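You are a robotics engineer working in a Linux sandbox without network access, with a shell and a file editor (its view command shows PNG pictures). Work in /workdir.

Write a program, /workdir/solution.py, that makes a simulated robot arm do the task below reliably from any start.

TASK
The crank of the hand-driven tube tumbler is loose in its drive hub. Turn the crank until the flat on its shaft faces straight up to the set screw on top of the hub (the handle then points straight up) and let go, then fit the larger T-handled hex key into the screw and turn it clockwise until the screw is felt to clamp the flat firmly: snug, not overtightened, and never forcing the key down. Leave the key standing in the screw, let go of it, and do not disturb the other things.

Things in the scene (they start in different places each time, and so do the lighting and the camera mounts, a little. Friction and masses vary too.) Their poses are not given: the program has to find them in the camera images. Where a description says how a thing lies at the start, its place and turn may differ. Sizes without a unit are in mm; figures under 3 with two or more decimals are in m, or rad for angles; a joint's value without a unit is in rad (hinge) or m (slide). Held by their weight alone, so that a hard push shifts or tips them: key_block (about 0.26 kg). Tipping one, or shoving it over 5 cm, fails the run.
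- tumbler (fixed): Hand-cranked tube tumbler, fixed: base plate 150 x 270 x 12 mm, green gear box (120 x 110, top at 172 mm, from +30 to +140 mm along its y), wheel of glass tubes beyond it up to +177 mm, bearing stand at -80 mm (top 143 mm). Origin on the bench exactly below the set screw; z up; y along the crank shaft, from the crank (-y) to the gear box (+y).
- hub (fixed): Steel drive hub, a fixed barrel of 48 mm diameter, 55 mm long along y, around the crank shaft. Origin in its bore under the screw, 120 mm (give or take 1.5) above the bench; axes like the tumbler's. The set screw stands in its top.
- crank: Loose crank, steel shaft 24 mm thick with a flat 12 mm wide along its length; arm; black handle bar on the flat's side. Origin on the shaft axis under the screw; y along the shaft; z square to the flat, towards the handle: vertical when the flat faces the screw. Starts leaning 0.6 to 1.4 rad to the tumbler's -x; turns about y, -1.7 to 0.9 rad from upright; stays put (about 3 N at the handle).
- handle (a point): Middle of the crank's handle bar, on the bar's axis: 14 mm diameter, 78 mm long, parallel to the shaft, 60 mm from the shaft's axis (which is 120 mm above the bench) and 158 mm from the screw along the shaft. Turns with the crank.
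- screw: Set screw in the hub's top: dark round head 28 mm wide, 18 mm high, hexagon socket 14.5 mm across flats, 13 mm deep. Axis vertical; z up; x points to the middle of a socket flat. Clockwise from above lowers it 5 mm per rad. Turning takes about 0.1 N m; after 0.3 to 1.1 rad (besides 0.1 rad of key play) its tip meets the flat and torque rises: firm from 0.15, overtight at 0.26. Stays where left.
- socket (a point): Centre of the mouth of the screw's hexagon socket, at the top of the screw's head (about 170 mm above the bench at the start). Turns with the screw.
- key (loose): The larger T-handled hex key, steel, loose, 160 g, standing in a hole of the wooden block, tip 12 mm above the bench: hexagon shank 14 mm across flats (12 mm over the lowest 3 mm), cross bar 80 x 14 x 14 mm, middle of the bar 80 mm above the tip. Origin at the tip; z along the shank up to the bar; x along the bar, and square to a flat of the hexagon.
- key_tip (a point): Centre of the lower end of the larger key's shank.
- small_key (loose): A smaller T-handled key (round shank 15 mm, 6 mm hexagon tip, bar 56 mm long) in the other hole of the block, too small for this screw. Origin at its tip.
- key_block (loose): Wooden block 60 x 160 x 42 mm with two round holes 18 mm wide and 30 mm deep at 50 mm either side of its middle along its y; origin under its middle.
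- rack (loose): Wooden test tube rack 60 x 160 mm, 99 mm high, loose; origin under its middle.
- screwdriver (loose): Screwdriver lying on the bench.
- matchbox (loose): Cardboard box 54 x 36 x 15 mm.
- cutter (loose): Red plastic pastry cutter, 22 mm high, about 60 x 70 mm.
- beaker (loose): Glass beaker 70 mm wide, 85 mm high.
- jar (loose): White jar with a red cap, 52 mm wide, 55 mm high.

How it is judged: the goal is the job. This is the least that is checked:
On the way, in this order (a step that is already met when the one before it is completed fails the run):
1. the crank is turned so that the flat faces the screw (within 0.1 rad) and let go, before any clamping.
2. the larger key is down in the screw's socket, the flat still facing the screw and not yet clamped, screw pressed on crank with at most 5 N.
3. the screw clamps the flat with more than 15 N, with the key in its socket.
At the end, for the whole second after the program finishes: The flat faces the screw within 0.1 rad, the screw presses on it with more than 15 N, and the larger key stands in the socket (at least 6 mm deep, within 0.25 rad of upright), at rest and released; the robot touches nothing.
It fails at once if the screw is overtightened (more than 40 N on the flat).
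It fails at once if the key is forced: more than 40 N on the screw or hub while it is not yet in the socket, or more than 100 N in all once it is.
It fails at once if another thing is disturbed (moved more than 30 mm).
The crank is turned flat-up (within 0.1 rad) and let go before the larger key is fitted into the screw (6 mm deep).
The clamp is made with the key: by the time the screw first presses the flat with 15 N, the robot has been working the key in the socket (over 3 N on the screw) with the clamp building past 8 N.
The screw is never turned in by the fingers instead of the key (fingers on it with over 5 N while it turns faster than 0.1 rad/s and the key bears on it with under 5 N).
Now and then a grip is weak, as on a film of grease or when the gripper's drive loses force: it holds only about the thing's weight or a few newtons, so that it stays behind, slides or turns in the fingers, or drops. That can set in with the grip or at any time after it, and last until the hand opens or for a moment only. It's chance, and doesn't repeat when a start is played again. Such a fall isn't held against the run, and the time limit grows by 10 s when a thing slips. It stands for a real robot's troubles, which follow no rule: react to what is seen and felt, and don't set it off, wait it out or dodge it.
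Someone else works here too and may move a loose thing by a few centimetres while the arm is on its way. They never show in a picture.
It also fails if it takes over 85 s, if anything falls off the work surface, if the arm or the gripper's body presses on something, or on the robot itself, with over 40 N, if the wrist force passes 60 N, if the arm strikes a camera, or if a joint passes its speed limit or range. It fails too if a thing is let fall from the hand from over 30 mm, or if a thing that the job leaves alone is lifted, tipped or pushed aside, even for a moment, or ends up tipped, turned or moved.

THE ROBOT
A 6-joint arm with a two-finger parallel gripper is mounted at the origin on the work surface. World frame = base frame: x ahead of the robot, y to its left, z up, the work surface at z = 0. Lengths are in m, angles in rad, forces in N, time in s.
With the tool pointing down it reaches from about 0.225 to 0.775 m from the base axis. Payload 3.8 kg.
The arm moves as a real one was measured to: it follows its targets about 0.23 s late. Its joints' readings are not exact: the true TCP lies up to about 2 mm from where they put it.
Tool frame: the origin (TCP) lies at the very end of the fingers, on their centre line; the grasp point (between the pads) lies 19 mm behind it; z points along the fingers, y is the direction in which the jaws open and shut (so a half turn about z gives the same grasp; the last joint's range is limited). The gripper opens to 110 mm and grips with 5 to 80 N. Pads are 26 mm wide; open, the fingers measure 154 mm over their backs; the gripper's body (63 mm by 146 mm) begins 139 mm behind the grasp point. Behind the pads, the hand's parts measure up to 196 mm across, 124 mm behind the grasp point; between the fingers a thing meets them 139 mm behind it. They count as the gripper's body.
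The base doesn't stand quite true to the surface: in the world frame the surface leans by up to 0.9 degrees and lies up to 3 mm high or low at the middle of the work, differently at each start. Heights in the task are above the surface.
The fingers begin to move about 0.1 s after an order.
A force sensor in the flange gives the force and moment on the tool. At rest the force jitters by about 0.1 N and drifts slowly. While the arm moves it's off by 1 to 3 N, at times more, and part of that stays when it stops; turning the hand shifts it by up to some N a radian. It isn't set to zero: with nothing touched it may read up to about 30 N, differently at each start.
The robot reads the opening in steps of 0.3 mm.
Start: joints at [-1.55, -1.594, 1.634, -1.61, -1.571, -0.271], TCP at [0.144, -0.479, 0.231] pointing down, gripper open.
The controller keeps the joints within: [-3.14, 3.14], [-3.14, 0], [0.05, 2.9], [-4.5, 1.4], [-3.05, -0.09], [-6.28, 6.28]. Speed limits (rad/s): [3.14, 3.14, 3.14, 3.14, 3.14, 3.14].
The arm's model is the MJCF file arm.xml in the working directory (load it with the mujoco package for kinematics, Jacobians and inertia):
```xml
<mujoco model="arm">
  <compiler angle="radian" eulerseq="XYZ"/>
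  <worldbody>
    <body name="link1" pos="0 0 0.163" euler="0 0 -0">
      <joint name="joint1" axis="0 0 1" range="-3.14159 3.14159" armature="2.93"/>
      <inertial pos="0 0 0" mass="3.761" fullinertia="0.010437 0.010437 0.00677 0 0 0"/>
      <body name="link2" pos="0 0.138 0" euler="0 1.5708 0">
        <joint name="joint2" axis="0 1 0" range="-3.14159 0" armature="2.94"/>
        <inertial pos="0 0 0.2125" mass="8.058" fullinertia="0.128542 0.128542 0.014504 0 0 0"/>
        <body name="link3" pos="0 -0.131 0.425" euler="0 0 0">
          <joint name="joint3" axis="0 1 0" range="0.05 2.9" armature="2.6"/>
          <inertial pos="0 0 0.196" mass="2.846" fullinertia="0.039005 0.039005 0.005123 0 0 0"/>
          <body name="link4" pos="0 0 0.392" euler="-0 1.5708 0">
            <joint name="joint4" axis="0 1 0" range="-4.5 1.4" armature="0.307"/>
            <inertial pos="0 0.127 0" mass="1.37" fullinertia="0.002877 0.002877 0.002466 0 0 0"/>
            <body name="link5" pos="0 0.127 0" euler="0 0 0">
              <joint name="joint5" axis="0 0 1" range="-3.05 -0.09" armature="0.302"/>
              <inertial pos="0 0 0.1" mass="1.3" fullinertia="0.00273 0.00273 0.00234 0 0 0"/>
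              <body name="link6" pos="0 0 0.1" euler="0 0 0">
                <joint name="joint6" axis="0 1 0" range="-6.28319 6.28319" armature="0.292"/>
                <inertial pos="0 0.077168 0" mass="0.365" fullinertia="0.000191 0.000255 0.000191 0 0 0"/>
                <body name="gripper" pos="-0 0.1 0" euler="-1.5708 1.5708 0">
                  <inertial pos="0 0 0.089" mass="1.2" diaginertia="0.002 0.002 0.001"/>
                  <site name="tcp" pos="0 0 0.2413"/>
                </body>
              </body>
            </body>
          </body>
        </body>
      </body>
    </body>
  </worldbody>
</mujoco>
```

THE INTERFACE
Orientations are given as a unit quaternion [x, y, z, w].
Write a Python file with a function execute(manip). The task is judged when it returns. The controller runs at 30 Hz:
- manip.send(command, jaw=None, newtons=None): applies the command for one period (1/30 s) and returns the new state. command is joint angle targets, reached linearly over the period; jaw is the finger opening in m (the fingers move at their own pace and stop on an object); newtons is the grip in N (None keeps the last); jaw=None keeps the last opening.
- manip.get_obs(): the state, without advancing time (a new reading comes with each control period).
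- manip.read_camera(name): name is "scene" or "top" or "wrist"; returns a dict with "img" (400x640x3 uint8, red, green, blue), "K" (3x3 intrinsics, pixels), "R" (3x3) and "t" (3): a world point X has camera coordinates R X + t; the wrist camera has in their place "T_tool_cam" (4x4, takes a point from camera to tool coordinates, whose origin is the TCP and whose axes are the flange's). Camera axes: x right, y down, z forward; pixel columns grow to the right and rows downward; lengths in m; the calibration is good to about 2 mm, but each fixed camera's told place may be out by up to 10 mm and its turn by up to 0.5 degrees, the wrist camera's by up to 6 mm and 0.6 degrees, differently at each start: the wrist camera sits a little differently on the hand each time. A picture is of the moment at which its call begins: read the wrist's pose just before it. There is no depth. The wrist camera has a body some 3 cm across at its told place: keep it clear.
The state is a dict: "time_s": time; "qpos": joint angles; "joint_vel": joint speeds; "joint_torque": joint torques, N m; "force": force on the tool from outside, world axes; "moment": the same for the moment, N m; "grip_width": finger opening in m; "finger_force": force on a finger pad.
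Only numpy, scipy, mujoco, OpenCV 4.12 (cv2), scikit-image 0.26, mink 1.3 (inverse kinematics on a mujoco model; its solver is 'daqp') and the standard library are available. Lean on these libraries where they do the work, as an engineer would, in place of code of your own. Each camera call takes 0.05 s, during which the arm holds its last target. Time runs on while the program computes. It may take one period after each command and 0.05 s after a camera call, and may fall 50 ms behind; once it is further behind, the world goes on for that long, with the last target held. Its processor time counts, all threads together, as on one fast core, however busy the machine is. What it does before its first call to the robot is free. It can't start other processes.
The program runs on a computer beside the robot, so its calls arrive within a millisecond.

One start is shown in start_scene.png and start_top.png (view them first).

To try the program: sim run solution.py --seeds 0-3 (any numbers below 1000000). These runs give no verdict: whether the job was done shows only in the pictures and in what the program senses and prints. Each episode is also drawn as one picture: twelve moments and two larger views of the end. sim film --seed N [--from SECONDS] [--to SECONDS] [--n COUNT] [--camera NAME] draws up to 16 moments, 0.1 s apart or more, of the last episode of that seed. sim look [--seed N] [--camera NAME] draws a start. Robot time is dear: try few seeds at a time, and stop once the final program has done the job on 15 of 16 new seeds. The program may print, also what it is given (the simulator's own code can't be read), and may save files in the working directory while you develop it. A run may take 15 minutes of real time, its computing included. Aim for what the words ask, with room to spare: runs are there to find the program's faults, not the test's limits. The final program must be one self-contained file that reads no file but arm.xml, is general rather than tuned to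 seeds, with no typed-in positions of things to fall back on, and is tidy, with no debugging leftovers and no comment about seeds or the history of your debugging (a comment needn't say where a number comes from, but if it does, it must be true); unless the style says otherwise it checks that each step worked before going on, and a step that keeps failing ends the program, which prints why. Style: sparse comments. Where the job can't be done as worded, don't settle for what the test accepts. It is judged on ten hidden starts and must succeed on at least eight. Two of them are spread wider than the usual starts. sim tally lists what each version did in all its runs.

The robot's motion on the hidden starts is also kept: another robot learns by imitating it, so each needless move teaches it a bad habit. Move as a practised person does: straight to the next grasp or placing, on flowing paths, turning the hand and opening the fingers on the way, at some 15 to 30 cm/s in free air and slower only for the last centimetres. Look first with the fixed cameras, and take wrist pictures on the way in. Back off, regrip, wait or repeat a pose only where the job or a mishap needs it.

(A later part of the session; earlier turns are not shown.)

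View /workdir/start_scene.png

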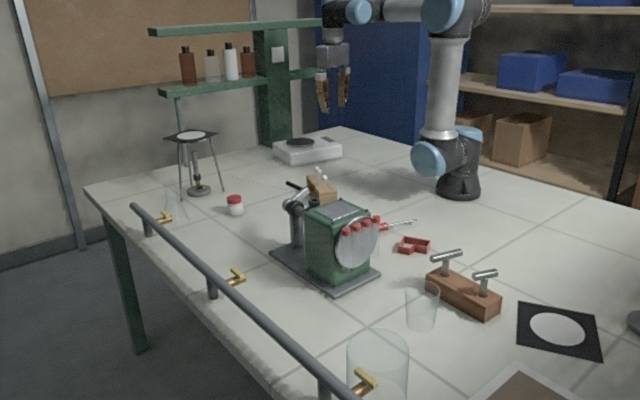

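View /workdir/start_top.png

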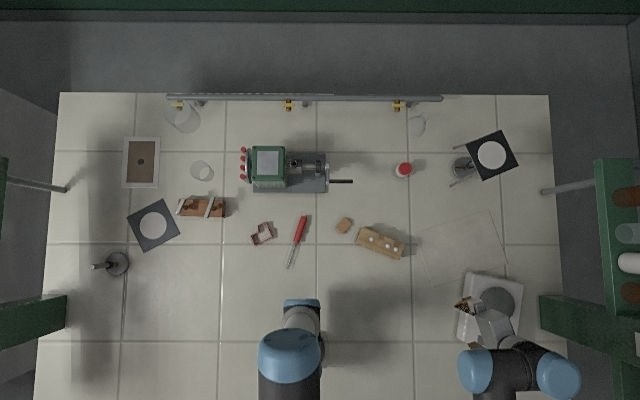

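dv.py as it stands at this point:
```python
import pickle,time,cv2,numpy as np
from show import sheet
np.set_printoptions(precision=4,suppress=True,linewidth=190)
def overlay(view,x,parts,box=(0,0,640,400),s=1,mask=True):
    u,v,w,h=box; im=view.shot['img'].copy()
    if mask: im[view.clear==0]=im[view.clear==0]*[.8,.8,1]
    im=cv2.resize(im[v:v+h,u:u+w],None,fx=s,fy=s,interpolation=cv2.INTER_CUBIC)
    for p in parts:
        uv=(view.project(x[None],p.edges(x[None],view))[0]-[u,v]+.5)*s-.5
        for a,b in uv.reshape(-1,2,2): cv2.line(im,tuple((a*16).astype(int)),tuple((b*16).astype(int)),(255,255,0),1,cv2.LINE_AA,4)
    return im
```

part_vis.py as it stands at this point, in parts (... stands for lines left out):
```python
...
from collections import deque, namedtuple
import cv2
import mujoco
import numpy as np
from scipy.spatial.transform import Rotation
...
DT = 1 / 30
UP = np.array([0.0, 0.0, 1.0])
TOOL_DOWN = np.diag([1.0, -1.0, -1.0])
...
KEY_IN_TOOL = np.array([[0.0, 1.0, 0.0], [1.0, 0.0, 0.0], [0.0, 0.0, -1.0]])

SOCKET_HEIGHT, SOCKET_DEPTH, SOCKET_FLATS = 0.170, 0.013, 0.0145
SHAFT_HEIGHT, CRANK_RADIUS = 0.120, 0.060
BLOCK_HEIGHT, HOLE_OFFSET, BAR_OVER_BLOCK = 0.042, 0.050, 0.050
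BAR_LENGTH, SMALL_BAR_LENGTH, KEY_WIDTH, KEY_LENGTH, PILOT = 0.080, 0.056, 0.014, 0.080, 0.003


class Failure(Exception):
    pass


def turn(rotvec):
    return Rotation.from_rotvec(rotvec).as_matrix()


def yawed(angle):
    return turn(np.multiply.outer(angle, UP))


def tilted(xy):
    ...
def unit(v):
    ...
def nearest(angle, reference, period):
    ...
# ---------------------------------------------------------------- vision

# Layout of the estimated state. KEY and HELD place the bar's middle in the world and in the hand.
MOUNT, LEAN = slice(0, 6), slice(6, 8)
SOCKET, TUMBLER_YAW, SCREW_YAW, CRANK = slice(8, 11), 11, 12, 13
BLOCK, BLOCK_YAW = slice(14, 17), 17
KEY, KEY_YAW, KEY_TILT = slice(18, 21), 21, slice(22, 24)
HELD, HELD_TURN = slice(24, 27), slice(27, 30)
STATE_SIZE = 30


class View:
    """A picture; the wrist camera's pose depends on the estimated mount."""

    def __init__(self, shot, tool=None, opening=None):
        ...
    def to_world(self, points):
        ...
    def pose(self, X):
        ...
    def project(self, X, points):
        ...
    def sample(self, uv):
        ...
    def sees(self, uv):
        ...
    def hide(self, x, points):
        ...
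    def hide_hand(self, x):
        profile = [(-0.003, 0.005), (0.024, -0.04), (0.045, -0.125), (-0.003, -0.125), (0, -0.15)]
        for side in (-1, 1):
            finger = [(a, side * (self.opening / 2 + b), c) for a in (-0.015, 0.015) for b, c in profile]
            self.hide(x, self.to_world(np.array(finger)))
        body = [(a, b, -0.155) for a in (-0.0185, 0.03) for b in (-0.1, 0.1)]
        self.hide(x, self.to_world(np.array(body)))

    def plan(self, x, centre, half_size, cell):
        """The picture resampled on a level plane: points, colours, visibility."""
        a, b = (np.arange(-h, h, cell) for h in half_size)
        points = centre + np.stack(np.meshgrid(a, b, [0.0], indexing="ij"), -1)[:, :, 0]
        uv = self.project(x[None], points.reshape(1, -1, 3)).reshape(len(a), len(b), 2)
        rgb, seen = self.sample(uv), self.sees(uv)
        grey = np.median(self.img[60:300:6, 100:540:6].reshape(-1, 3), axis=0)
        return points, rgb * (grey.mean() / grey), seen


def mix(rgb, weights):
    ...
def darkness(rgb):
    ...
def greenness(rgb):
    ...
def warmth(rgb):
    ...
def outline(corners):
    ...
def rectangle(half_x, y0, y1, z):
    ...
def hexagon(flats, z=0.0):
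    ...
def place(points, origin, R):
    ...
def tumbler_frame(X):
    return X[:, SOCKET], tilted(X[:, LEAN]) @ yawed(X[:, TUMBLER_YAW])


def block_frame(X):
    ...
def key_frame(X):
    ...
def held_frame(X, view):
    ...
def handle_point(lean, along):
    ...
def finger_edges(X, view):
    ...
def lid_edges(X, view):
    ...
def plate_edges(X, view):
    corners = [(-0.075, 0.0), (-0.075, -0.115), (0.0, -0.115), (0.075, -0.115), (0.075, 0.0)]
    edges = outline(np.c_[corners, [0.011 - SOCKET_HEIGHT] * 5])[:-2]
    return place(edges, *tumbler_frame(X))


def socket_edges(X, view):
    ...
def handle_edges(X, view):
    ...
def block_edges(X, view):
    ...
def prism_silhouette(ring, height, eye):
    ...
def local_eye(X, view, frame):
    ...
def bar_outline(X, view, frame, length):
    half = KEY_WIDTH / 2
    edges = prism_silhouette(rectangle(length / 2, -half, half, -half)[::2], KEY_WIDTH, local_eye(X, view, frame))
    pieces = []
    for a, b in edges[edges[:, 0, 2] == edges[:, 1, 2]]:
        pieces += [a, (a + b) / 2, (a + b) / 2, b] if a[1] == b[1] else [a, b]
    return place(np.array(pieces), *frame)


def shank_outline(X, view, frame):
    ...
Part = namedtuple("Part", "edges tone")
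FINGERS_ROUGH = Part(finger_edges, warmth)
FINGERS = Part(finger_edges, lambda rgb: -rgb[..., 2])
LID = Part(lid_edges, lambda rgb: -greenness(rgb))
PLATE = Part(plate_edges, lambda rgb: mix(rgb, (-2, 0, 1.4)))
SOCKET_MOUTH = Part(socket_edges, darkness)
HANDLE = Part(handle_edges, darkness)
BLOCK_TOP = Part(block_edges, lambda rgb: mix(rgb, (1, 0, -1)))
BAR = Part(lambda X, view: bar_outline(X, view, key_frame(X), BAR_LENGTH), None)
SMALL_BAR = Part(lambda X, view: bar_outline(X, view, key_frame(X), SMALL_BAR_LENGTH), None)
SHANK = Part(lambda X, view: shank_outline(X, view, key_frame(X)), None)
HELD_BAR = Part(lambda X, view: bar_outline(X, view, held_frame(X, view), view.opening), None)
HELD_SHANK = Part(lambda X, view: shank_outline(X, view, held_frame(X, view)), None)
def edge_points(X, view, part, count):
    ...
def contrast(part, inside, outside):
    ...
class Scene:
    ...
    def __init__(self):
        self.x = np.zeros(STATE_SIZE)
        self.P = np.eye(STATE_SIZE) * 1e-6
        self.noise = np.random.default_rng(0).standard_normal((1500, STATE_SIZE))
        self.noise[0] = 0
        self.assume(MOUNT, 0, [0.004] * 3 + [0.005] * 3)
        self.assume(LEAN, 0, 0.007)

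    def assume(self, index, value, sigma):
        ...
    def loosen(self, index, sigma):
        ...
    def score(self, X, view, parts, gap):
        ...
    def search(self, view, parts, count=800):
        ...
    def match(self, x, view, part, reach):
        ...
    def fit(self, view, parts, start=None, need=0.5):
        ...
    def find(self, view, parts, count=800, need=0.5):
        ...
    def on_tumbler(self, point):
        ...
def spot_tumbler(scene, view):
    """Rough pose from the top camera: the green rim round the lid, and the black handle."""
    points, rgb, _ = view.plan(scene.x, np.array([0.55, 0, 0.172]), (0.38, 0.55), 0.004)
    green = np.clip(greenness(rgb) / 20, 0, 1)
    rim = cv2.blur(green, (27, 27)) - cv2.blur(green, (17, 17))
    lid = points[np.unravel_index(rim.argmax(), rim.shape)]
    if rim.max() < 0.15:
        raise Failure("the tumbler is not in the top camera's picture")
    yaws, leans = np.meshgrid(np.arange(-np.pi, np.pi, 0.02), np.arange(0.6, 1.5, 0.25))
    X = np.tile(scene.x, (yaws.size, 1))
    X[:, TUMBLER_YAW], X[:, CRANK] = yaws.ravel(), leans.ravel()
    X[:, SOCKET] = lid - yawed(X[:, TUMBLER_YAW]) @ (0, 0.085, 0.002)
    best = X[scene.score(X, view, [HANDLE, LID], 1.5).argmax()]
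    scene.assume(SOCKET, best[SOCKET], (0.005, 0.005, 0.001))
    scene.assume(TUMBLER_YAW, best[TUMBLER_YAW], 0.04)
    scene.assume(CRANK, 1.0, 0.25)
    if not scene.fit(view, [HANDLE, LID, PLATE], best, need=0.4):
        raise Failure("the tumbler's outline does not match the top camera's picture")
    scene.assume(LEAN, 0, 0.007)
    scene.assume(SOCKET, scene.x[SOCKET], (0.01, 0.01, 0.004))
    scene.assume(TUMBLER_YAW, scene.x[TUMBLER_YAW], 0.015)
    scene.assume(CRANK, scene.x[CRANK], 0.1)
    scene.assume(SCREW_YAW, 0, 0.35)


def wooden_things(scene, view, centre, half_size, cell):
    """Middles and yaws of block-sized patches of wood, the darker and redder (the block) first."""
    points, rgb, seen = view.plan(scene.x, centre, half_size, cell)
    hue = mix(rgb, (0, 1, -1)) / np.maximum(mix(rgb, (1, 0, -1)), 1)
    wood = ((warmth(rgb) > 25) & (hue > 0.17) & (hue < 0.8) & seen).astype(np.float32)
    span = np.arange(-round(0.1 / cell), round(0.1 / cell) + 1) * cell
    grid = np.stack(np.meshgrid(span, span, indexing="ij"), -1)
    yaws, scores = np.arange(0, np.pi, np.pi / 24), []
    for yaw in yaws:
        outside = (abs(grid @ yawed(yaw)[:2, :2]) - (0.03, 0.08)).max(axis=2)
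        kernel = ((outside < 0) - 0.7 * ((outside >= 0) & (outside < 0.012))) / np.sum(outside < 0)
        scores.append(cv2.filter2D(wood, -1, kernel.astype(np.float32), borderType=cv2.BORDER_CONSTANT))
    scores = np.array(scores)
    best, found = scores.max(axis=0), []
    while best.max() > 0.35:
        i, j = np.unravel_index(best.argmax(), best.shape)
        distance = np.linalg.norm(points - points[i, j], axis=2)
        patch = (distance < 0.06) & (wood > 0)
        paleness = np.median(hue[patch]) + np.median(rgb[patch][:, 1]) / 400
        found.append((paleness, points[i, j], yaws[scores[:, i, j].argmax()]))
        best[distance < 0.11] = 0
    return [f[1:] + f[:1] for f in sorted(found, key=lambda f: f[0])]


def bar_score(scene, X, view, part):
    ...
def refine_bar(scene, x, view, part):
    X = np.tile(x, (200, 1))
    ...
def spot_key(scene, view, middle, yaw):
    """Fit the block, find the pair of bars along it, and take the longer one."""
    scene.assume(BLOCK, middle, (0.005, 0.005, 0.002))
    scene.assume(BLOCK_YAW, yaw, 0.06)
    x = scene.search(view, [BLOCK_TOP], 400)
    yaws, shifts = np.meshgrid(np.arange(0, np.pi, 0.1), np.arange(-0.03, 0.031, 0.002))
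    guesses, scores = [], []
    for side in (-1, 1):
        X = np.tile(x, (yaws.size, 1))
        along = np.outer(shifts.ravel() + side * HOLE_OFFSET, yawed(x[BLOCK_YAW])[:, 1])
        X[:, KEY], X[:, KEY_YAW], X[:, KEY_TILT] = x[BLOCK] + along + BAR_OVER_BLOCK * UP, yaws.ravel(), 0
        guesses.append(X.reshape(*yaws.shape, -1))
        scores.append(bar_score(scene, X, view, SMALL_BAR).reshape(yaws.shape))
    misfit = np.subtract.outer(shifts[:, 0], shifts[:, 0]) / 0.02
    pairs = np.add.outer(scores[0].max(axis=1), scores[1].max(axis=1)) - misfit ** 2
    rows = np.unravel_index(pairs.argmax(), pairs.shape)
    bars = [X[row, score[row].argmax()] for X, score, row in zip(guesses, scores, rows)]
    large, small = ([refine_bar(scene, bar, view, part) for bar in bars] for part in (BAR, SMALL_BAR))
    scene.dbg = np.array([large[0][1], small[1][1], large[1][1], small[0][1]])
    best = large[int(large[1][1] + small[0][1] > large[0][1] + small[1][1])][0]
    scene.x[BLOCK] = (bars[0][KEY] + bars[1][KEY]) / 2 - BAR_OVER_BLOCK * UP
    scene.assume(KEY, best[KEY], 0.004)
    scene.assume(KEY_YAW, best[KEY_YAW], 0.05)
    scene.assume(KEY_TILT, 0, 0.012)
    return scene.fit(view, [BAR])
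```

```bash
cd /workdir; python - <<'E'
s=open('part_vis.py').read()
s=s.replace('''HELD, HELD_TURN = slice(24, 27), slice(27, 30)
STATE_SIZE = 30''','''HELD, HELD_TURN = slice(24, 27), slice(27, 30)
SCREW_RISE, STATE_SIZE = 30, 31''')
s=s.replace("return X[:, SOCKET], tilted(X[:, LEAN]) @ yawed(X[:, TUMBLER_YAW])","return X[:, SOCKET] - np.outer(X[:, SCREW_RISE], UP), tilted(X[:, LEAN]) @ yawed(X[:, TUMBLER_YAW])")
s=s.replace("        self.assume(LEAN, 0, 0.007)\n","")
s=s.replace("    scene.assume(SCREW_YAW, 0, 0.35)\n","    scene.assume(SCREW_YAW, 0, 0.35)\n    scene.assume(SCREW_RISE, 0, 0.0015)\n")
s=s.replace('''    half = KEY_WIDTH / 2
    edges = prism_silhouette(rectangle(length / 2, -half, half, -half)[::2], KEY_WIDTH, local_eye(X, view, frame))
''','''    half, below_chamfer = KEY_WIDTH / 2, 0.0055
    ring = rectangle(length / 2, -half, half, -below_chamfer)[::2]
    edges = prism_silhouette(ring, 2 * below_chamfer, local_eye(X, view, frame))
''')
s=s.replace('''    edges = outline(np.c_[corners, [0.011 - SOCKET_HEIGHT] * 5])[:-2]
    return place(edges, *tumbler_frame(X))''','''    edges, frame = outline(np.c_[corners, [0.011 - SOCKET_HEIGHT] * 5])[:-2], tumbler_frame(X)
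    if local_eye(X, view, frame)[1] < -0.115:
        edges[2:6, 2] = -SOCKET_HEIGHT
    return place(edges, *frame)''')
s=s.replace('''class Failure(Exception):
    pass
''','''class Failure(Exception):
    """The job cannot go on."""


class Mishap(Exception):
    """A step went wrong and can be tried again."""
''')
s=s.replace("    scene.dbg = np.array([large[0][1], small[1][1], large[1][1], small[0][1]])\n","").replace("f[1:] + f[:1] for","f[1:] for")
s=s.replace('''    def plan(self''','''    def hide_held_key(self, x):
        frame = held_frame(x[None], self)
        bar = np.vstack([rectangle(0.042, -0.009, 0.009, z) for z in (-0.008, 0.008)])
        shank = np.vstack([hexagon(KEY_WIDTH + 0.004, z) for z in (0, -KEY_LENGTH + PILOT)])
        for points in (bar, shank):
            self.hide(x, place(points, *frame)[0])

    def plan(self''')
open('part_vis.py','w').write(s)
E
cat > part_arm.py <<'E'


# ---------------------------------------------------------------- motion

def hand_pose(position, R, near_yaw):
    """Position, yaw and tilt (about the world's x and y) of a tool frame."""
    axis = np.cross(-UP, R[:, 2])
    sine = np.linalg.norm(axis)
    tilt = axis[:2] * np.arctan2(sine, -R[2, 2]) / max(sine, 1e-9)
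    level = tilted(tilt).T @ R
    return np.r_[position, nearest(np.arctan2(level[1, 0], level[0, 0]), near_yaw, 2 * np.pi), tilt]


class Arm:
    """Moves the hand as a sum of overlapping smooth strokes, so paths flow and can be corrected on the way."""

    def __init__(self, manip):
        self.model = mujoco.MjModel.from_xml_path("arm.xml")
        self.data = mujoco.MjData(self.model)
        self.manip, self.obs = manip, manip.get_obs()
        self.q = np.array(self.obs["qpos"])
        self.goal = self.command = self.pose = hand_pose(*self.forward(self.q), np.pi / 2)
        self.strokes, self.wrenches = [], deque(maxlen=10)
        self.jaw = self.newtons = self.held_width = None

    def forward(self, q):
        self.data.qpos[:] = q
        mujoco.mj_kinematics(self.model, self.data)
        tcp = self.data.site("tcp")
        return tcp.xpos.copy(), tcp.xmat.reshape(3, 3).copy()

    def inverse(self, pose):
        target = tilted(pose[4:]) @ yawed(pose[3]) @ TOOL_DOWN
        q, J = self.q.copy(), np.zeros((6, 6))
        for _ in range(3):
            position, R = self.forward(q)
            error = np.r_[pose[:3] - position, Rotation.from_matrix(target @ R.T).as_rotvec()]
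            mujoco.mj_comPos(self.model, self.data)
            mujoco.mj_jacSite(self.model, self.data, J[:3], J[3:], self.model.site("tcp").id)
            q += np.linalg.solve(J.T @ J + 1e-4 * np.eye(6), J.T @ error)
            q = np.clip(q, self.model.jnt_range[:, 0] + 0.1, self.model.jnt_range[:, 1] - 0.1)
        return self.q + (q - self.q) / max(1, abs(q - self.q).max() / (2.6 * DT))

    def now(self):
        return self.manip.get_obs()["time_s"]

    def remaining(self):
        return max([start + duration - self.now() for start, duration, _ in self.strokes] + [0])

    def duration(self, pose):
        change = pose - self.goal
        return 0.35 + max(np.linalg.norm(change[:3]) / 0.28, np.linalg.norm(change[3:]) / 1.0)

    def aim(self, pose, duration=None, delay=0.0):
        self.strokes.append((self.now() + delay, duration or self.duration(pose), pose - self.goal))
        self.goal = pose

    def aim_level(self, pose, duration=None, delay=0.0):
        self.aim(np.r_[pose[:2], self.goal[2], pose[3:]], duration, delay)

    def aim_height(self, z, duration=None, delay=0.0):
        self.aim(np.r_[self.goal[:2], z, self.goal[3:]], duration, delay)

    def hold(self, pose):
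        self.goal, self.strokes = pose, []

    def step(self):
        t = self.now() + DT
        self.strokes = [s for s in self.strokes if t < s[0] + s[1]]
        self.command = self.goal.copy()
        for start, duration, change in self.strokes:
            u = max(0, (t - start) / duration)
            self.command -= change * (1 - u * u * (3 - 2 * u))
        self.q = self.inverse(self.command)
        self.obs = self.manip.send(self.q, self.jaw, self.newtons)
        self.pose = hand_pose(*self.forward(self.obs["qpos"]), self.pose[3])
        self.wrenches.append(np.r_[self.obs["force"], self.obs["moment"]])
        if self.held_width and self.obs["grip_width"] < self.held_width - 0.004:
            self.held_width = None
            raise Mishap("the key slipped out of the fingers")

    def wait(self, seconds):
        for _ in range(round(seconds / DT)):
            self.step()

    def run(self, until=0.0):
        while self.remaining() > until:
            self.step()

    def wrench(self, samples=1):
        return np.mean(list(self.wrenches)[-samples:], axis=0)

    def grip(self, width, newtons):
        """Close on something of a known width; returns whether it is there."""
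        self.jaw, self.newtons = width - 0.012, newtons
        widths = []
        while len(widths) < 7 or (np.ptp(widths[-3:]) > 0.0004 and len(widths) < 30):
            self.step()
            widths.append(self.obs["grip_width"])
        return width - 0.006 < widths[-1] < width + 0.003

    def release(self, opening):
        self.jaw, self.held_width = opening, None
        self.wait(0.25)
E
cat > part_job.py <<'E'


# ---------------------------------------------------------------- the job

HANDLE_GRIP_AT, HANDLE_DEPTH, BAR_DEPTH = -0.152, 0.017, 0.024
KEY_OPENING = 0.098
CARRY_CLEARANCE = 0.05
TIP_LEVER = 0.40
SEATING_FORCE, SNUG_RISE, TORQUE_LIMIT = 4.0, 0.11, 0.225


class Job:
    def __init__(self, manip):
        self.scene = Scene()
        self.manip, self.arm = manip, Arm(manip)
        self.key_in_block = True

    def wrist_view(self, hide_hand=True):
        obs = self.manip.get_obs()
        view = View(self.manip.read_camera("wrist"), self.arm.forward(obs["qpos"]), obs["grip_width"])
        if hide_hand:
            view.hide_hand(self.scene.x)
        return view

    def survey(self):
        scene = self.scene
        top = View(self.manip.read_camera("top"))
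        spot_tumbler(scene, top)
        view = self.wrist_view(hide_hand=False)
        scene.fit(view, [FINGERS], scene.search(view, [FINGERS_ROUGH, FINGERS]))
        if not self.spot_block(top, np.array([0.48, 0, BLOCK_HEIGHT]), (0.36, 0.62)):
            raise Failure("the key block is not in the top camera's picture")

    def spot_block(self, view, centre, half_size):
        things = wooden_things(self.scene, view, centre, half_size, 0.006)
        return any(spot_key(self.scene, view, *thing) for thing in things[:1])

    def home_in(self, what, look, target):
        """Finish the approach under way and go down to the target, correcting by wrist pictures."""
        arm = self.arm
        arm.run(until=0.45)
        for _ in range(6):
            if not look():
                arm.wait(0.25)
                continue
            sideways = max(0.5, arm.duration(np.r_[target()[:2], arm.goal[2], target()[3:]]))
            arm.aim_level(target(), sideways)
            arm.aim(target(), 0.5 + abs(arm.goal[2] - target()[2]) / 0.22, delay=sideways - 0.4)
            while arm.pose[2] > arm.goal[2] + 0.012:
                arm.wait(0.27)
                if not look() or np.linalg.norm((target() - arm.goal)[:2]) > 0.008:
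                    arm.hold(np.r_[arm.command[:2], arm.pose[2], arm.command[3:]])
                    arm.aim_height(max(arm.pose[2], target()[2] + 0.08))
                    arm.run()
                    break
                arm.aim(target(), 0.25)
            else:
                arm.run(until=0.1)
                return
        raise Failure(f"the wrist camera cannot make out the {what}")

    # The crank

    def look_at_crank(self):
        self.scene.loosen(SOCKET, 0.0002)
        seen = self.scene.find(self.wrist_view(), [HANDLE, PLATE, SOCKET_MOUTH, LID], 1200, need=0.4)
        if seen and self.arm.pose[2] < self.scene.x[SOCKET][2] + 0.08:
            self.arm.jaw = 0.05
        return seen

    def handle_pose(self, lean):
        grasp = self.scene.on_tumbler(handle_point(lean, HANDLE_GRIP_AT)) - HANDLE_DEPTH * UP
        return np.r_[grasp, self.scene.x[TUMBLER_YAW] + np.pi / 2, 0, 0]

    def swing_crank(self):
        """Carry the handle along its arc, yielding to any pull along the crank's arm."""
        arm, start = self.arm, self.scene.x[CRANK]
        zero, give = arm.wrench(3), 0.0
        for u in np.r_[np.linspace(0, 1, round((0.5 + 0.75 * abs(start)) / DT)), np.ones(8)]:
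            lean = start * (1 - u * u * (3 - 2 * u))
            outward = yawed(self.scene.x[TUMBLER_YAW]) @ (-np.sin(lean), 0, np.cos(lean))
            force = (arm.wrench() - zero)[:3]
            if np.linalg.norm(force) > 30:
                arm.hold(arm.pose)
                return
            give += 0.0002 * DT * force @ outward
            arm.hold(self.handle_pose(lean) + np.r_[give * outward, 0, 0, 0])
            arm.step()

    def turn_crank(self):
        arm, scene = self.arm, self.scene
        over = self.handle_pose(scene.x[CRANK])
        arm.aim_level(over)
        arm.aim_height(scene.x[SOCKET][2] + 0.135, 0.7 * arm.remaining())
        for _ in range(4):
            self.home_in("crank", self.look_at_crank, lambda: self.handle_pose(scene.x[CRANK]))
            lean = scene.x[CRANK]
            if arm.grip(0.014, 10):
                self.swing_crank()
            arm.release(KEY_OPENING)
            arm.aim_height(scene.x[SOCKET][2] + 0.07, 0.6)
            arm.wait(0.3)
            view = self.wrist_view()
            scene.assume(CRANK, lean / 3, 0.1 + abs(lean) / 2)
            if scene.find(view, [HANDLE]) and abs(scene.x[CRANK]) < 0.045:
                return
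            print(f"The crank leans {scene.x[CRANK]:.2f} rad; turning it again.")
        raise Failure("the crank would not turn upright")

    # Taking the key

    def look_at_key(self):
        scene, view = self.scene, self.wrist_view()
        if self.tracking:
            scene.loosen(KEY, 0.0003)
            self.tracking = scene.find(view, [BAR], 300, need=0.6)
        if not self.tracking and self.key_in_block:
            self.tracking = self.spot_block(view, np.r_[scene.x[BLOCK][:2], BLOCK_HEIGHT], (0.17, 0.17))
        return self.tracking

    def bar_pose(self):
        x = self.scene.x
        return np.r_[x[KEY] - BAR_DEPTH * UP, nearest(x[KEY_YAW] + np.pi / 2, self.arm.goal[3], np.pi), 0, 0]

    def take_key(self):
        arm, scene = self.arm, self.scene
        self.tracking = False
        arm.aim_level(self.bar_pose())
        self.home_in("key", self.look_at_key, self.bar_pose)
        self.close_on_key()

    def close_on_key(self):
        arm, scene = self.arm, self.scene
        if not arm.grip(BAR_LENGTH, 60):
            raise Mishap("the fingers missed the key")
        arm.held_width = arm.obs["grip_width"]
        position, R = arm.forward(arm.obs["qpos"])
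        scene.assume(HELD, (scene.x[KEY] - position) @ R * (1, 0, 1), (0.001, 0.0005, 0.0007))
        scene.assume(HELD_TURN, 0, 0.025)

    def look_at_held_key(self):
        """Update the key's place in the hand. Returns the picture, and whether the key has shifted."""
        scene, view = self.scene, self.wrist_view(hide_hand=False)
        before, parts = self.tip_in_hand(), [HELD_BAR, HELD_SHANK]
        scene.loosen(HELD_TURN, 0.003)
        if not scene.fit(view, parts, need=0.55):
            scene.loosen(HELD, (0.003, 0, 0.008))
            scene.loosen(HELD_TURN, (0.05, 0.1, 0.05))
            scene.find(view, parts, 1500)
        return view, np.linalg.norm(self.tip_in_hand() - before) > 0.0025

    def tip_in_hand(self):
        return self.scene.x[HELD] + turn(self.scene.x[HELD_TURN]) @ UP * KEY_LENGTH

    def key_pose(self, tip, yaw):
        """The hand's pose that stands the held key upright on a point."""
        R = yawed(yaw) @ (turn(self.scene.x[HELD_TURN]) @ KEY_IN_TOOL).T
        return hand_pose(tip - R @ self.tip_in_hand(), R, self.arm.goal[3])

    def tip(self):
        position, R = self.arm.forward(self.arm.obs["qpos"])
        return position + R @ self.tip_in_hand()

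    def tip_load(self, zero, samples=1):
        """Force on the tip. The sideways part comes from the moments, which are far less noisy."""
        load = self.arm.wrench(samples) - zero
        return np.array([-load[4] / TIP_LEVER, load[3] / TIP_LEVER, load[2]])

    # Fitting the key

    def look_at_socket(self, parts):
        view, _ = self.look_at_held_key()
        view.hide_hand(self.scene.x)
        view.hide_held_key(self.scene.x)
        self.scene.loosen(SOCKET, 0.0002)
        return self.scene.find(view, parts, 400)

    def entry_point(self, depth):
        """The way in runs along the camera's line of sight, so an error in height does not miss the mouth."""
        arm, mouth = self.arm, self.scene.x[SOCKET]
        sight = tilted(arm.goal[4:]) @ yawed(arm.goal[3]) @ TOOL_DOWN @ (self.tip_in_hand() - self.eye)
        slant = np.clip(depth - PILOT, -0.0015, 0.001) * sight[:2] / -sight[2]
        return mouth + np.r_[slant, -depth]

    def entry_yaw(self):
        return nearest(self.scene.x[SCREW_YAW], self.arm.goal[3] - np.pi / 2, np.pi / 3)

    def entry_pose(self, depth):
        return self.key_pose(self.entry_point(depth), self.entry_yaw())

    def carry_key(self):
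        arm, scene = self.arm, self.scene
        over = self.entry_pose(-CARRY_CLEARANCE)
        arm.aim_height(over[2], 1.35)
        arm.wait(0.55)
        view, _ = self.look_at_held_key()
        self.eye = view.shot["T_tool_cam"][:3, 3] + scene.x[MOUNT][:3]
        arm.aim_level(over, max(1.4, arm.duration(over)))
        scene.loosen(SOCKET, (0.0015, 0.0015, 0.0005))
        for until in (0.6, 0.3, 0.0):
            arm.run(until)
            self.look_at_socket([SOCKET_MOUTH, LID])

    def line_up(self):
        arm = self.arm
        self.scene.loosen(SOCKET, (0.0005, 0.0005, 0))
        arm.aim_level(self.entry_pose(0), 0.4)
        arm.aim(self.entry_pose(-0.004), 0.95)
        for _ in range(3):
            arm.wait(0.15)
            self.look_at_socket([SOCKET_MOUTH])
            arm.aim(self.entry_pose(-0.004), 0.3)
        arm.run()
        arm.wait(0.1)

    def lower(self, path, yaw, depth):
        """Lower the key gently, yielding sideways, until it meets something. Returns the depth reached."""
        arm, give = self.arm, np.zeros(3)
        while depth < SOCKET_DEPTH + 0.006:
            depth += 0.009 * DT
            arm.hold(self.key_pose(path(depth) + give, yaw))
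            arm.step()
            if depth < -0.0015:
                self.zero = arm.wrench(5)
            load = self.tip_load(self.zero)
            give[:2] += 0.0006 * DT * load[:2]
            if load[2] > 4:
                break
        return self.scene.x[SOCKET][2] - self.tip()[2]

    def feel_centre(self, yaw):
        """With only the narrow end in the socket, touch three of its walls. Returns their centre, if found."""
        arm, start = self.arm, self.tip() + 0.0015 * UP
        arm.hold(self.key_pose(start, yaw))
        arm.wait(0.35)
        shift, point = np.zeros(3), start
        for direction in yawed(yaw + np.arange(3) * 2 * np.pi / 3)[:, :, 0]:
            for reach in np.arange(0.0003, 0.004, 0.003 * DT):
                arm.hold(self.key_pose(start + reach * direction, yaw))
                arm.step()
                if self.tip_load(self.zero) @ direction < -0.35:
                    break
            else:
                return None
            shift += 2 / 3 * direction * (direction @ (self.tip() - start))
        arm.hold(self.key_pose(start + shift, yaw))
        arm.wait(0.25)
        return start + shift

    def insert_key(self):
        arm, scene = self.arm, self.scene
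        for _ in range(3):
            self.line_up()
            yaw = self.entry_yaw()
            depth = self.lower(self.entry_point, yaw, -0.004)
            centre = self.feel_centre(yaw) if depth < 0.008 else None
            if centre is not None:
                for yaw in yaw + np.array([0, 0.06, -0.06, 0.12, -0.12]):
                    arm.hold(self.key_pose(centre, yaw))
                    arm.wait(0.3)
                    mouth = np.r_[centre[:2], scene.x[SOCKET][2]]
                    depth = self.lower(lambda d: mouth - d * UP, yaw, mouth[2] - centre[2])
                    if depth >= 0.008:
                        break
            arm.hold(arm.pose)
            if depth >= 0.008:
                return yaw
            arm.aim(self.entry_pose(-CARRY_CLEARANCE))
            arm.run()
            scene.loosen(SOCKET, 0.001)
        raise Failure("the key would not go into the socket")

    def tighten(self, yaw):
        arm, tip = self.arm, self.tip()
        start = arm.pose[3]
        while start - arm.pose[3] < 1.9:
            load = self.tip_load(self.zero)
            torque = (arm.wrench(2) - self.zero)[5]
            if torque > 0.2:
                break
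            rate = 0.25
            yaw -= rate * DT
            tip[:2] += 0.0005 * DT * load[:2]
            tip[2] += DT * (0.0003 * (load[2] - SEATING_FORCE) - 0.005 * rate * (torque > 0.04))
            arm.hold(self.key_pose(tip, yaw))
            arm.step()
        arm.hold(arm.pose)
        arm.wait(0.7)

    def do(self):
        self.survey()
        self.turn_crank()
        self.take_key()
        self.carry_key()
        self.tighten(self.insert_key())
        self.look_at_held_key()
        self.arm.release(KEY_OPENING)
        self.arm.wait(0.4)
        self.arm.aim_height(self.arm.goal[2] + 0.07)
        self.arm.run()
        self.wrist_view()


def execute(manip):
    try:
        Job(manip).do()
    except (Failure, Mishap) as failure:
        print(f"Stopped: {failure}.")
E
cat > harness.py <<'E'


import pickle as _pk, traceback as _tb
np.set_printoptions(precision=4, suppress=True, linewidth=200)
_R = dict(log=[], fits=[], ev=[], views=[])
_J = []
def _wrap(cls, name):
    f = getattr(cls, name)
    def g(self, *a, **k):
        _R["ev"].append((name, ">", self.arm.now(), len(_R["log"]), None))
        r = f(self, *a, **k)
        _R["ev"].append((name, "<", self.arm.now(), len(_R["log"]), r, self.scene.x.copy(), self.tip()))
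        return r
    setattr(cls, name, g)
for _n in ("survey swing_crank turn_crank take_key close_on_key carry_key line_up lower feel_centre insert_key tighten recover let_go").split():
    if hasattr(Job, _n): _wrap(Job, _n)
_step = Arm.step
def _s(self):
    try: _step(self)
    finally: _R["log"].append(np.r_[self.obs["time_s"], self.command, self.pose, self.wrenches[-1], self.obs["grip_width"], self.obs["finger_force"]])
Arm.step = _s
_fit = Scene.fit
_names = {v: k for k, v in list(globals().items()) if isinstance(v, Part)}
def _f(self, view, parts, start=None, need=0.5):
    x0, P0 = self.x.copy(), self.P.copy()
    r = _fit(self, view, parts, start, need)
    _R["fits"].append(dict(t=_R["log"][-1][0] if _R["log"] else 0, view=view.idx, clear=np.packbits(view.clear), parts=[_names.get(p) for p in parts], r=r, x=self.x.copy(), x0=x0, P0=P0, start=start, P=self.P.copy()))
    return r
Scene.fit = _f
_vi = View.__init__
def _v(self, shot, tool=None, opening=None):
    _vi(self, shot, tool, opening); self.idx = len(_R["views"]); _R["views"].append((shot, tool, opening))
View.__init__ = _v
_ex = execute
def execute(manip):
    try: _ex(manip)
    except Exception: print(_tb.format_exc()[-900:])
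    finally:
        h = int(_R["views"][0][0]["img"].sum()); print("REC", h)
        _pk.dump(_R, open(f"data/r_{h}.pkl", "wb"))
E
cat > go.sh <<'E'
#!/bin/bash
# usage: go.sh seeds [extra harness]
cd /workdir; cat part_vis.py part_arm.py part_job.py > solution.py; cat solution.py harness.py $2 > dev.py
sim run dev.py --seeds $1 > out.txt
awk '/^seed [0-9]+:/{s=$2; sub(":","",s)} /REC/{print "mv data/r_"$2".pkl data/run"s".pkl"}' out.txt | sh
grep -v -e REC -e printed: out.txt | sed 's/peaks (.*limit)://'
E
cat > rep.py <<'E'
import sys; from dv import *; import solution as S
def load(s): R=pickle.load(open(f'data/run{s}.pkl','rb')); R['log']=np.array(R['log']); return R
def view(R,f): v=S.View(*R['views'][f['view']]); v.clear=np.unpackbits(f['clear']).reshape(400,640); return v
if __name__=='__main__':
  for s in sys.argv[1:]:
    R=load(s); print('== seed',s)
    print(' '.join(f"{f['t']:.1f}:{(f['parts'][0] or '?')[:6]}={f['r']:.2f}" for f in R['fits']))
    for e in R['ev']:
        if e[1]=='<':
            x=e[5]; ex=''
            if e[0]=='turn_crank': ex=f'crank {x[13]:.3f} mount {(x[:8]*1e3).round(1)} sock {x[8:13]} rise {x[30]*1e3:.1f}'
            elif e[0]=='line_up': ex=f'sock {x[8:13]} held {(x[24:30]*1e3).round(1)} mount {(x[:6]*1e3).round(1)}'
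            elif e[0]=='lower': ex=f'depth {e[4]*1e3:.1f} tip-sock {((e[6]-x[8:11])*1e3).round(2)}'
            elif e[0]=='feel_centre': ex=None if e[4] is None else ((e[4]-x[8:11])*1e3).round(2)
            elif e[0] not in('tighten','recover'): continue
            print(f'  {e[2]:.2f} {e[0]}',ex)
E
cat > plot.py <<'E'
from rep import *
def plot(x,ys,lo,hi,title,w=640,h=330,grid=None):
    im=np.full((h,w,3),255,np.uint8); X=(x-x.min())/(np.ptp(x)+1e-9)*(w-50)+45
    for g in np.arange(lo,hi,grid or (hi-lo)/8):
        y=int(h-(g-lo)/(hi-lo)*h); cv2.line(im,(40,y),(w,y),(220,220,220)); cv2.putText(im,f'{g:.2f}',(0,y),0,.35,(0,0,0))
    for y,c in zip(ys,[(200,0,0),(0,150,0),(0,0,220),(200,120,0),(150,0,150)]): cv2.polylines(im,[np.c_[X,h-(y-lo)/(hi-lo)*h].astype(np.int32)],False,c,1,cv2.LINE_AA)
    cv2.putText(im,f'{title} x:{x.min():.2f}..{x.max():.2f}',(60,15),0,.5,(0,0,0)); return im
if __name__=='__main__':
  ims=[]
  for s in sys.argv[1:]:
    R=load(s); ev=[e for e in R['ev'] if e[0]=='tighten']
    if not ev: continue
    L=R['log']; i=ev[0][3]; j=[e for e in R['ev'] if e[0]=='lower'][0][3]; z=L[j+3:j+9,13:19].mean(0); W=L[i:,13:19]-z
    ims.append(plot(L[i,10]-L[i:,10],[W[:,5],W[:,2]/100,np.hypot(W[:,3],W[:,4])/40],-.1,.3,f'{s} Mz Fz/100 Flat/100 vs angle'))
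    W=L[j:,13:19]-z; ims.append(plot(L[j:,0],[W[:,5],W[:,2]/100,np.hypot(W[:,3],W[:,4])/40,L[j:,20]/250],-.1,.3,f'{s} vs time'))
  sheet(ims,2 if len(ims)<9 else 4)
E
chmod +x go.sh; time ./go.sh 0-3; python rep.py 0 1 2 3; python plot.py 0 1 2 3
```

View /workdir/m.png

```text
seed 0: ran (11.23 s)
   {'wrist_N': 17.84, 'joint_speed': 0.33}
     call last):
      File "/workdir/dev.py", line 903, in execute
        try: _ex(manip)
             ~~~^^^^^^^
      File "/workdir/dev.py", line 865, in execute
        Job(manip).do()
        ~~~~~~~~~~~~~^^
      File "/workdir/dev.py", line 853, in do
        self.carry_key()
        ~~~~~~~~~~~~~~^^
      File "/workdir/dev.py", line 878, in g
        r = f(self, *a, **k)
      File "/workdir/dev.py", line 752, in carry_key
        over = self.entry_pose(-CARRY_CLEARANCE)
      File "/workdir/dev.py", line 748, in entry_pose
        return self.key_pose(self.entry_point(depth), self.entry_yaw())
                             ~~~~~~~~~~~~~~~~^^^^^^^
      File "/workdir/dev.py", line 740, in entry_point
        sight = tilted(arm.goal[4:]) @ yawed(arm.goal[3]) @ TOOL_DOWN @ (self.tip_in_hand() - self.eye)
                                                                                              ^^^^^^^^
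    AttributeError: 'Job' object has no attribute 'eye'
    
seed 1: ran (11.05 s)
   {'wrist_N': 18.75, 'joint_speed': 0.27}
     call last):
      File "/workdir/dev.py", line 903, in execute
        try: _ex(manip)
             ~~~^^^^^^^
      File "/workdir/dev.py", line 865, in execute
        Job(manip).do()
        ~~~~~~~~~~~~~^^
      File "/workdir/dev.py", line 853, in do
        self.carry_key()
        ~~~~~~~~~~~~~~^^
      File "/workdir/dev.py", line 878, in g
        r = f(self, *a, **k)
      File "/workdir/dev.py", line 752, in carry_key
        over = self.entry_pose(-CARRY_CLEARANCE)
      File "/workdir/dev.py", line 748, in entry_pose
        return self.key_pose(self.entry_point(depth), self.entry_yaw())
                             ~~~~~~~~~~~~~~~~^^^^^^^
      File "/workdir/dev.py", line 740, in entry_point
        sight = tilted(arm.goal[4:]) @ yawed(arm.goal[3]) @ TOOL_DOWN @ (self.tip_in_hand() - self.eye)
                                                                                              ^^^^^^^^
    AttributeError: 'Job' object has no attribute 'eye'
    
seed 2: ran (13.88 s)
   {'wrist_N': 16.6, 'joint_speed': 0.29}
    The crank leans 0.20 rad; turning it again.
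     call last):
      File "/workdir/dev.py", line 903, in execute
        try: _ex(manip)
             ~~~^^^^^^^
      File "/workdir/dev.py", line 865, in execute
        Job(manip).do()
        ~~~~~~~~~~~~~^^
      File "/workdir/dev.py", line 853, in do
        self.carry_key()
        ~~~~~~~~~~~~~~^^
      File "/workdir/dev.py", line 878, in g
        r = f(self, *a, **k)
      File "/workdir/dev.py", line 752, in carry_key
        over = self.entry_pose(-CARRY_CLEARANCE)
      File "/workdir/dev.py", line 748, in entry_pose
        return self.key_pose(self.entry_point(depth), self.entry_yaw())
                             ~~~~~~~~~~~~~~~~^^^^^^^
      File "/workdir/dev.py", line 740, in entry_point
        sight = tilted(arm.goal[4:]) @ yawed(arm.goal[3]) @ TOOL_DOWN @ (self.tip_in_hand() - self.eye)
                                                                                              ^^^^^^^^
    AttributeError: 'Job' object has no attribute 'eye'
    
seed 3: ran (7.18 s)
   {'wrist_N': 4.09, 'joint_speed': 0.32}
    Stopped: the wrist camera cannot make out the crank.
seed 0 drawn, picture: /workdir/pics/film_18_0.png
seed 1 drawn, picture: /workdir/pics/film_18_1.png
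seed 2 drawn, picture: /workdir/pics/film_18_2.png
seed 3 drawn, picture: /workdir/pics/film_18_3.png
4 run
== seed 0
0.0:HANDLE=0.76 0.0:FINGER=1.00 0.0:BAR=0.97 2.1:HANDLE=0.80 2.5:HANDLE=0.83 2.8:HANDLE=0.92 3.1:HANDLE=0.92 3.4:HANDLE=0.90 3.7:HANDLE=0.83 6.3:HANDLE=0.80 7.5:BAR=0.00 7.9:BAR=0.72 8.2:BAR=0.64 8.5:BAR=0.72 8.8:BAR=0.64 9.1:BAR=0.67 9.4:BAR=0.00 9.4:BAR=1.00
  6.38 turn_crank crank 0.015 mount [-3.4  4.4  2.9  9.1  3.2 -5.8 14.3  4.8] sock [ 0.7159 -0.0164  0.1716 -0.1997 -0.2502] rise 0.3
== seed 1
0.0:HANDLE=0.87 0.0:FINGER=0.97 0.0:BAR=0.86 2.1:HANDLE=0.91 2.4:HANDLE=0.91 2.7:HANDLE=0.81 3.0:HANDLE=0.81 3.4:HANDLE=0.74 3.7:HANDLE=0.78 6.3:HANDLE=0.77 7.7:BAR=0.78 8.0:BAR=0.00 8.0:BAR=0.78 8.3:BAR=0.89 8.6:BAR=0.89 8.9:BAR=0.86 9.3:BAR=0.97
  6.32 turn_crank crank 0.019 mount [-0.4 -2.8  1.6  2.7 -3.5 -2.6 22.6 24.1] sock [0.6562 0.0048 0.1668 0.1653 0.2078] rise 1.5
== seed 2
0.0:HANDLE=0.92 0.0:FINGER=0.94 0.0:BAR=0.89 2.5:HANDLE=0.93 2.8:HANDLE=0.82 3.1:HANDLE=0.83 3.4:HANDLE=0.82 3.7:HANDLE=0.68 4.0:HANDLE=0.70 6.4:HANDLE=0.00 6.4:HANDLE=0.73 9.0:HANDLE=0.60 10.5:BAR=0.81 10.8:BAR=0.75 11.2:BAR=0.81 11.5:BAR=0.83 11.8:BAR=0.86 12.1:BAR=0.84
  9.05 turn_crank crank -0.000 mount [ -3.7   2.7   0.6  -0.6   2.2 -11.4   8.5   3.7] sock [0.6826 0.1174 0.1701 0.0686 0.0538] rise 0.1
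== seed 3
0.0:HANDLE=0.92 0.0:FINGER=0.92 0.0:BAR=0.86 2.1:HANDLE=0.51 2.4:HANDLE=0.41 2.7:HANDLE=0.41 3.0:HANDLE=0.44 3.4:HANDLE=0.00 3.9:HANDLE=0.00 4.2:HANDLE=0.41 4.5:HANDLE=0.00 4.9:HANDLE=0.00 5.2:HANDLE=0.00 5.6:HANDLE=0.00

real	0m24.463s
user	0m0.051s
sys	0m0.018s
Traceback (most recent call last):
  File "/workdir/plot.py", line 16, in <module>
    sheet(ims,2 if len(ims)<9 else 4)
    ~~~~~^^^^^^^^^^^^^^^^^^^^^^^^^^^^
  File "/workdir/show.py", line 5, in sheet
    cv2.imwrite(fn,np.vstack([np.hstack(ims[i:i+cols]) for i in range(0,len(ims),cols)])[:,:,::-1])
                   ~~~~~~~~~^^^^^^^^^^^^^^^^^^^^^^^^^^^^^^^^^^^^^^^^^^^^^^^^^^^^^^^^^^^^
ValueError: need at least one array to concatenate
```

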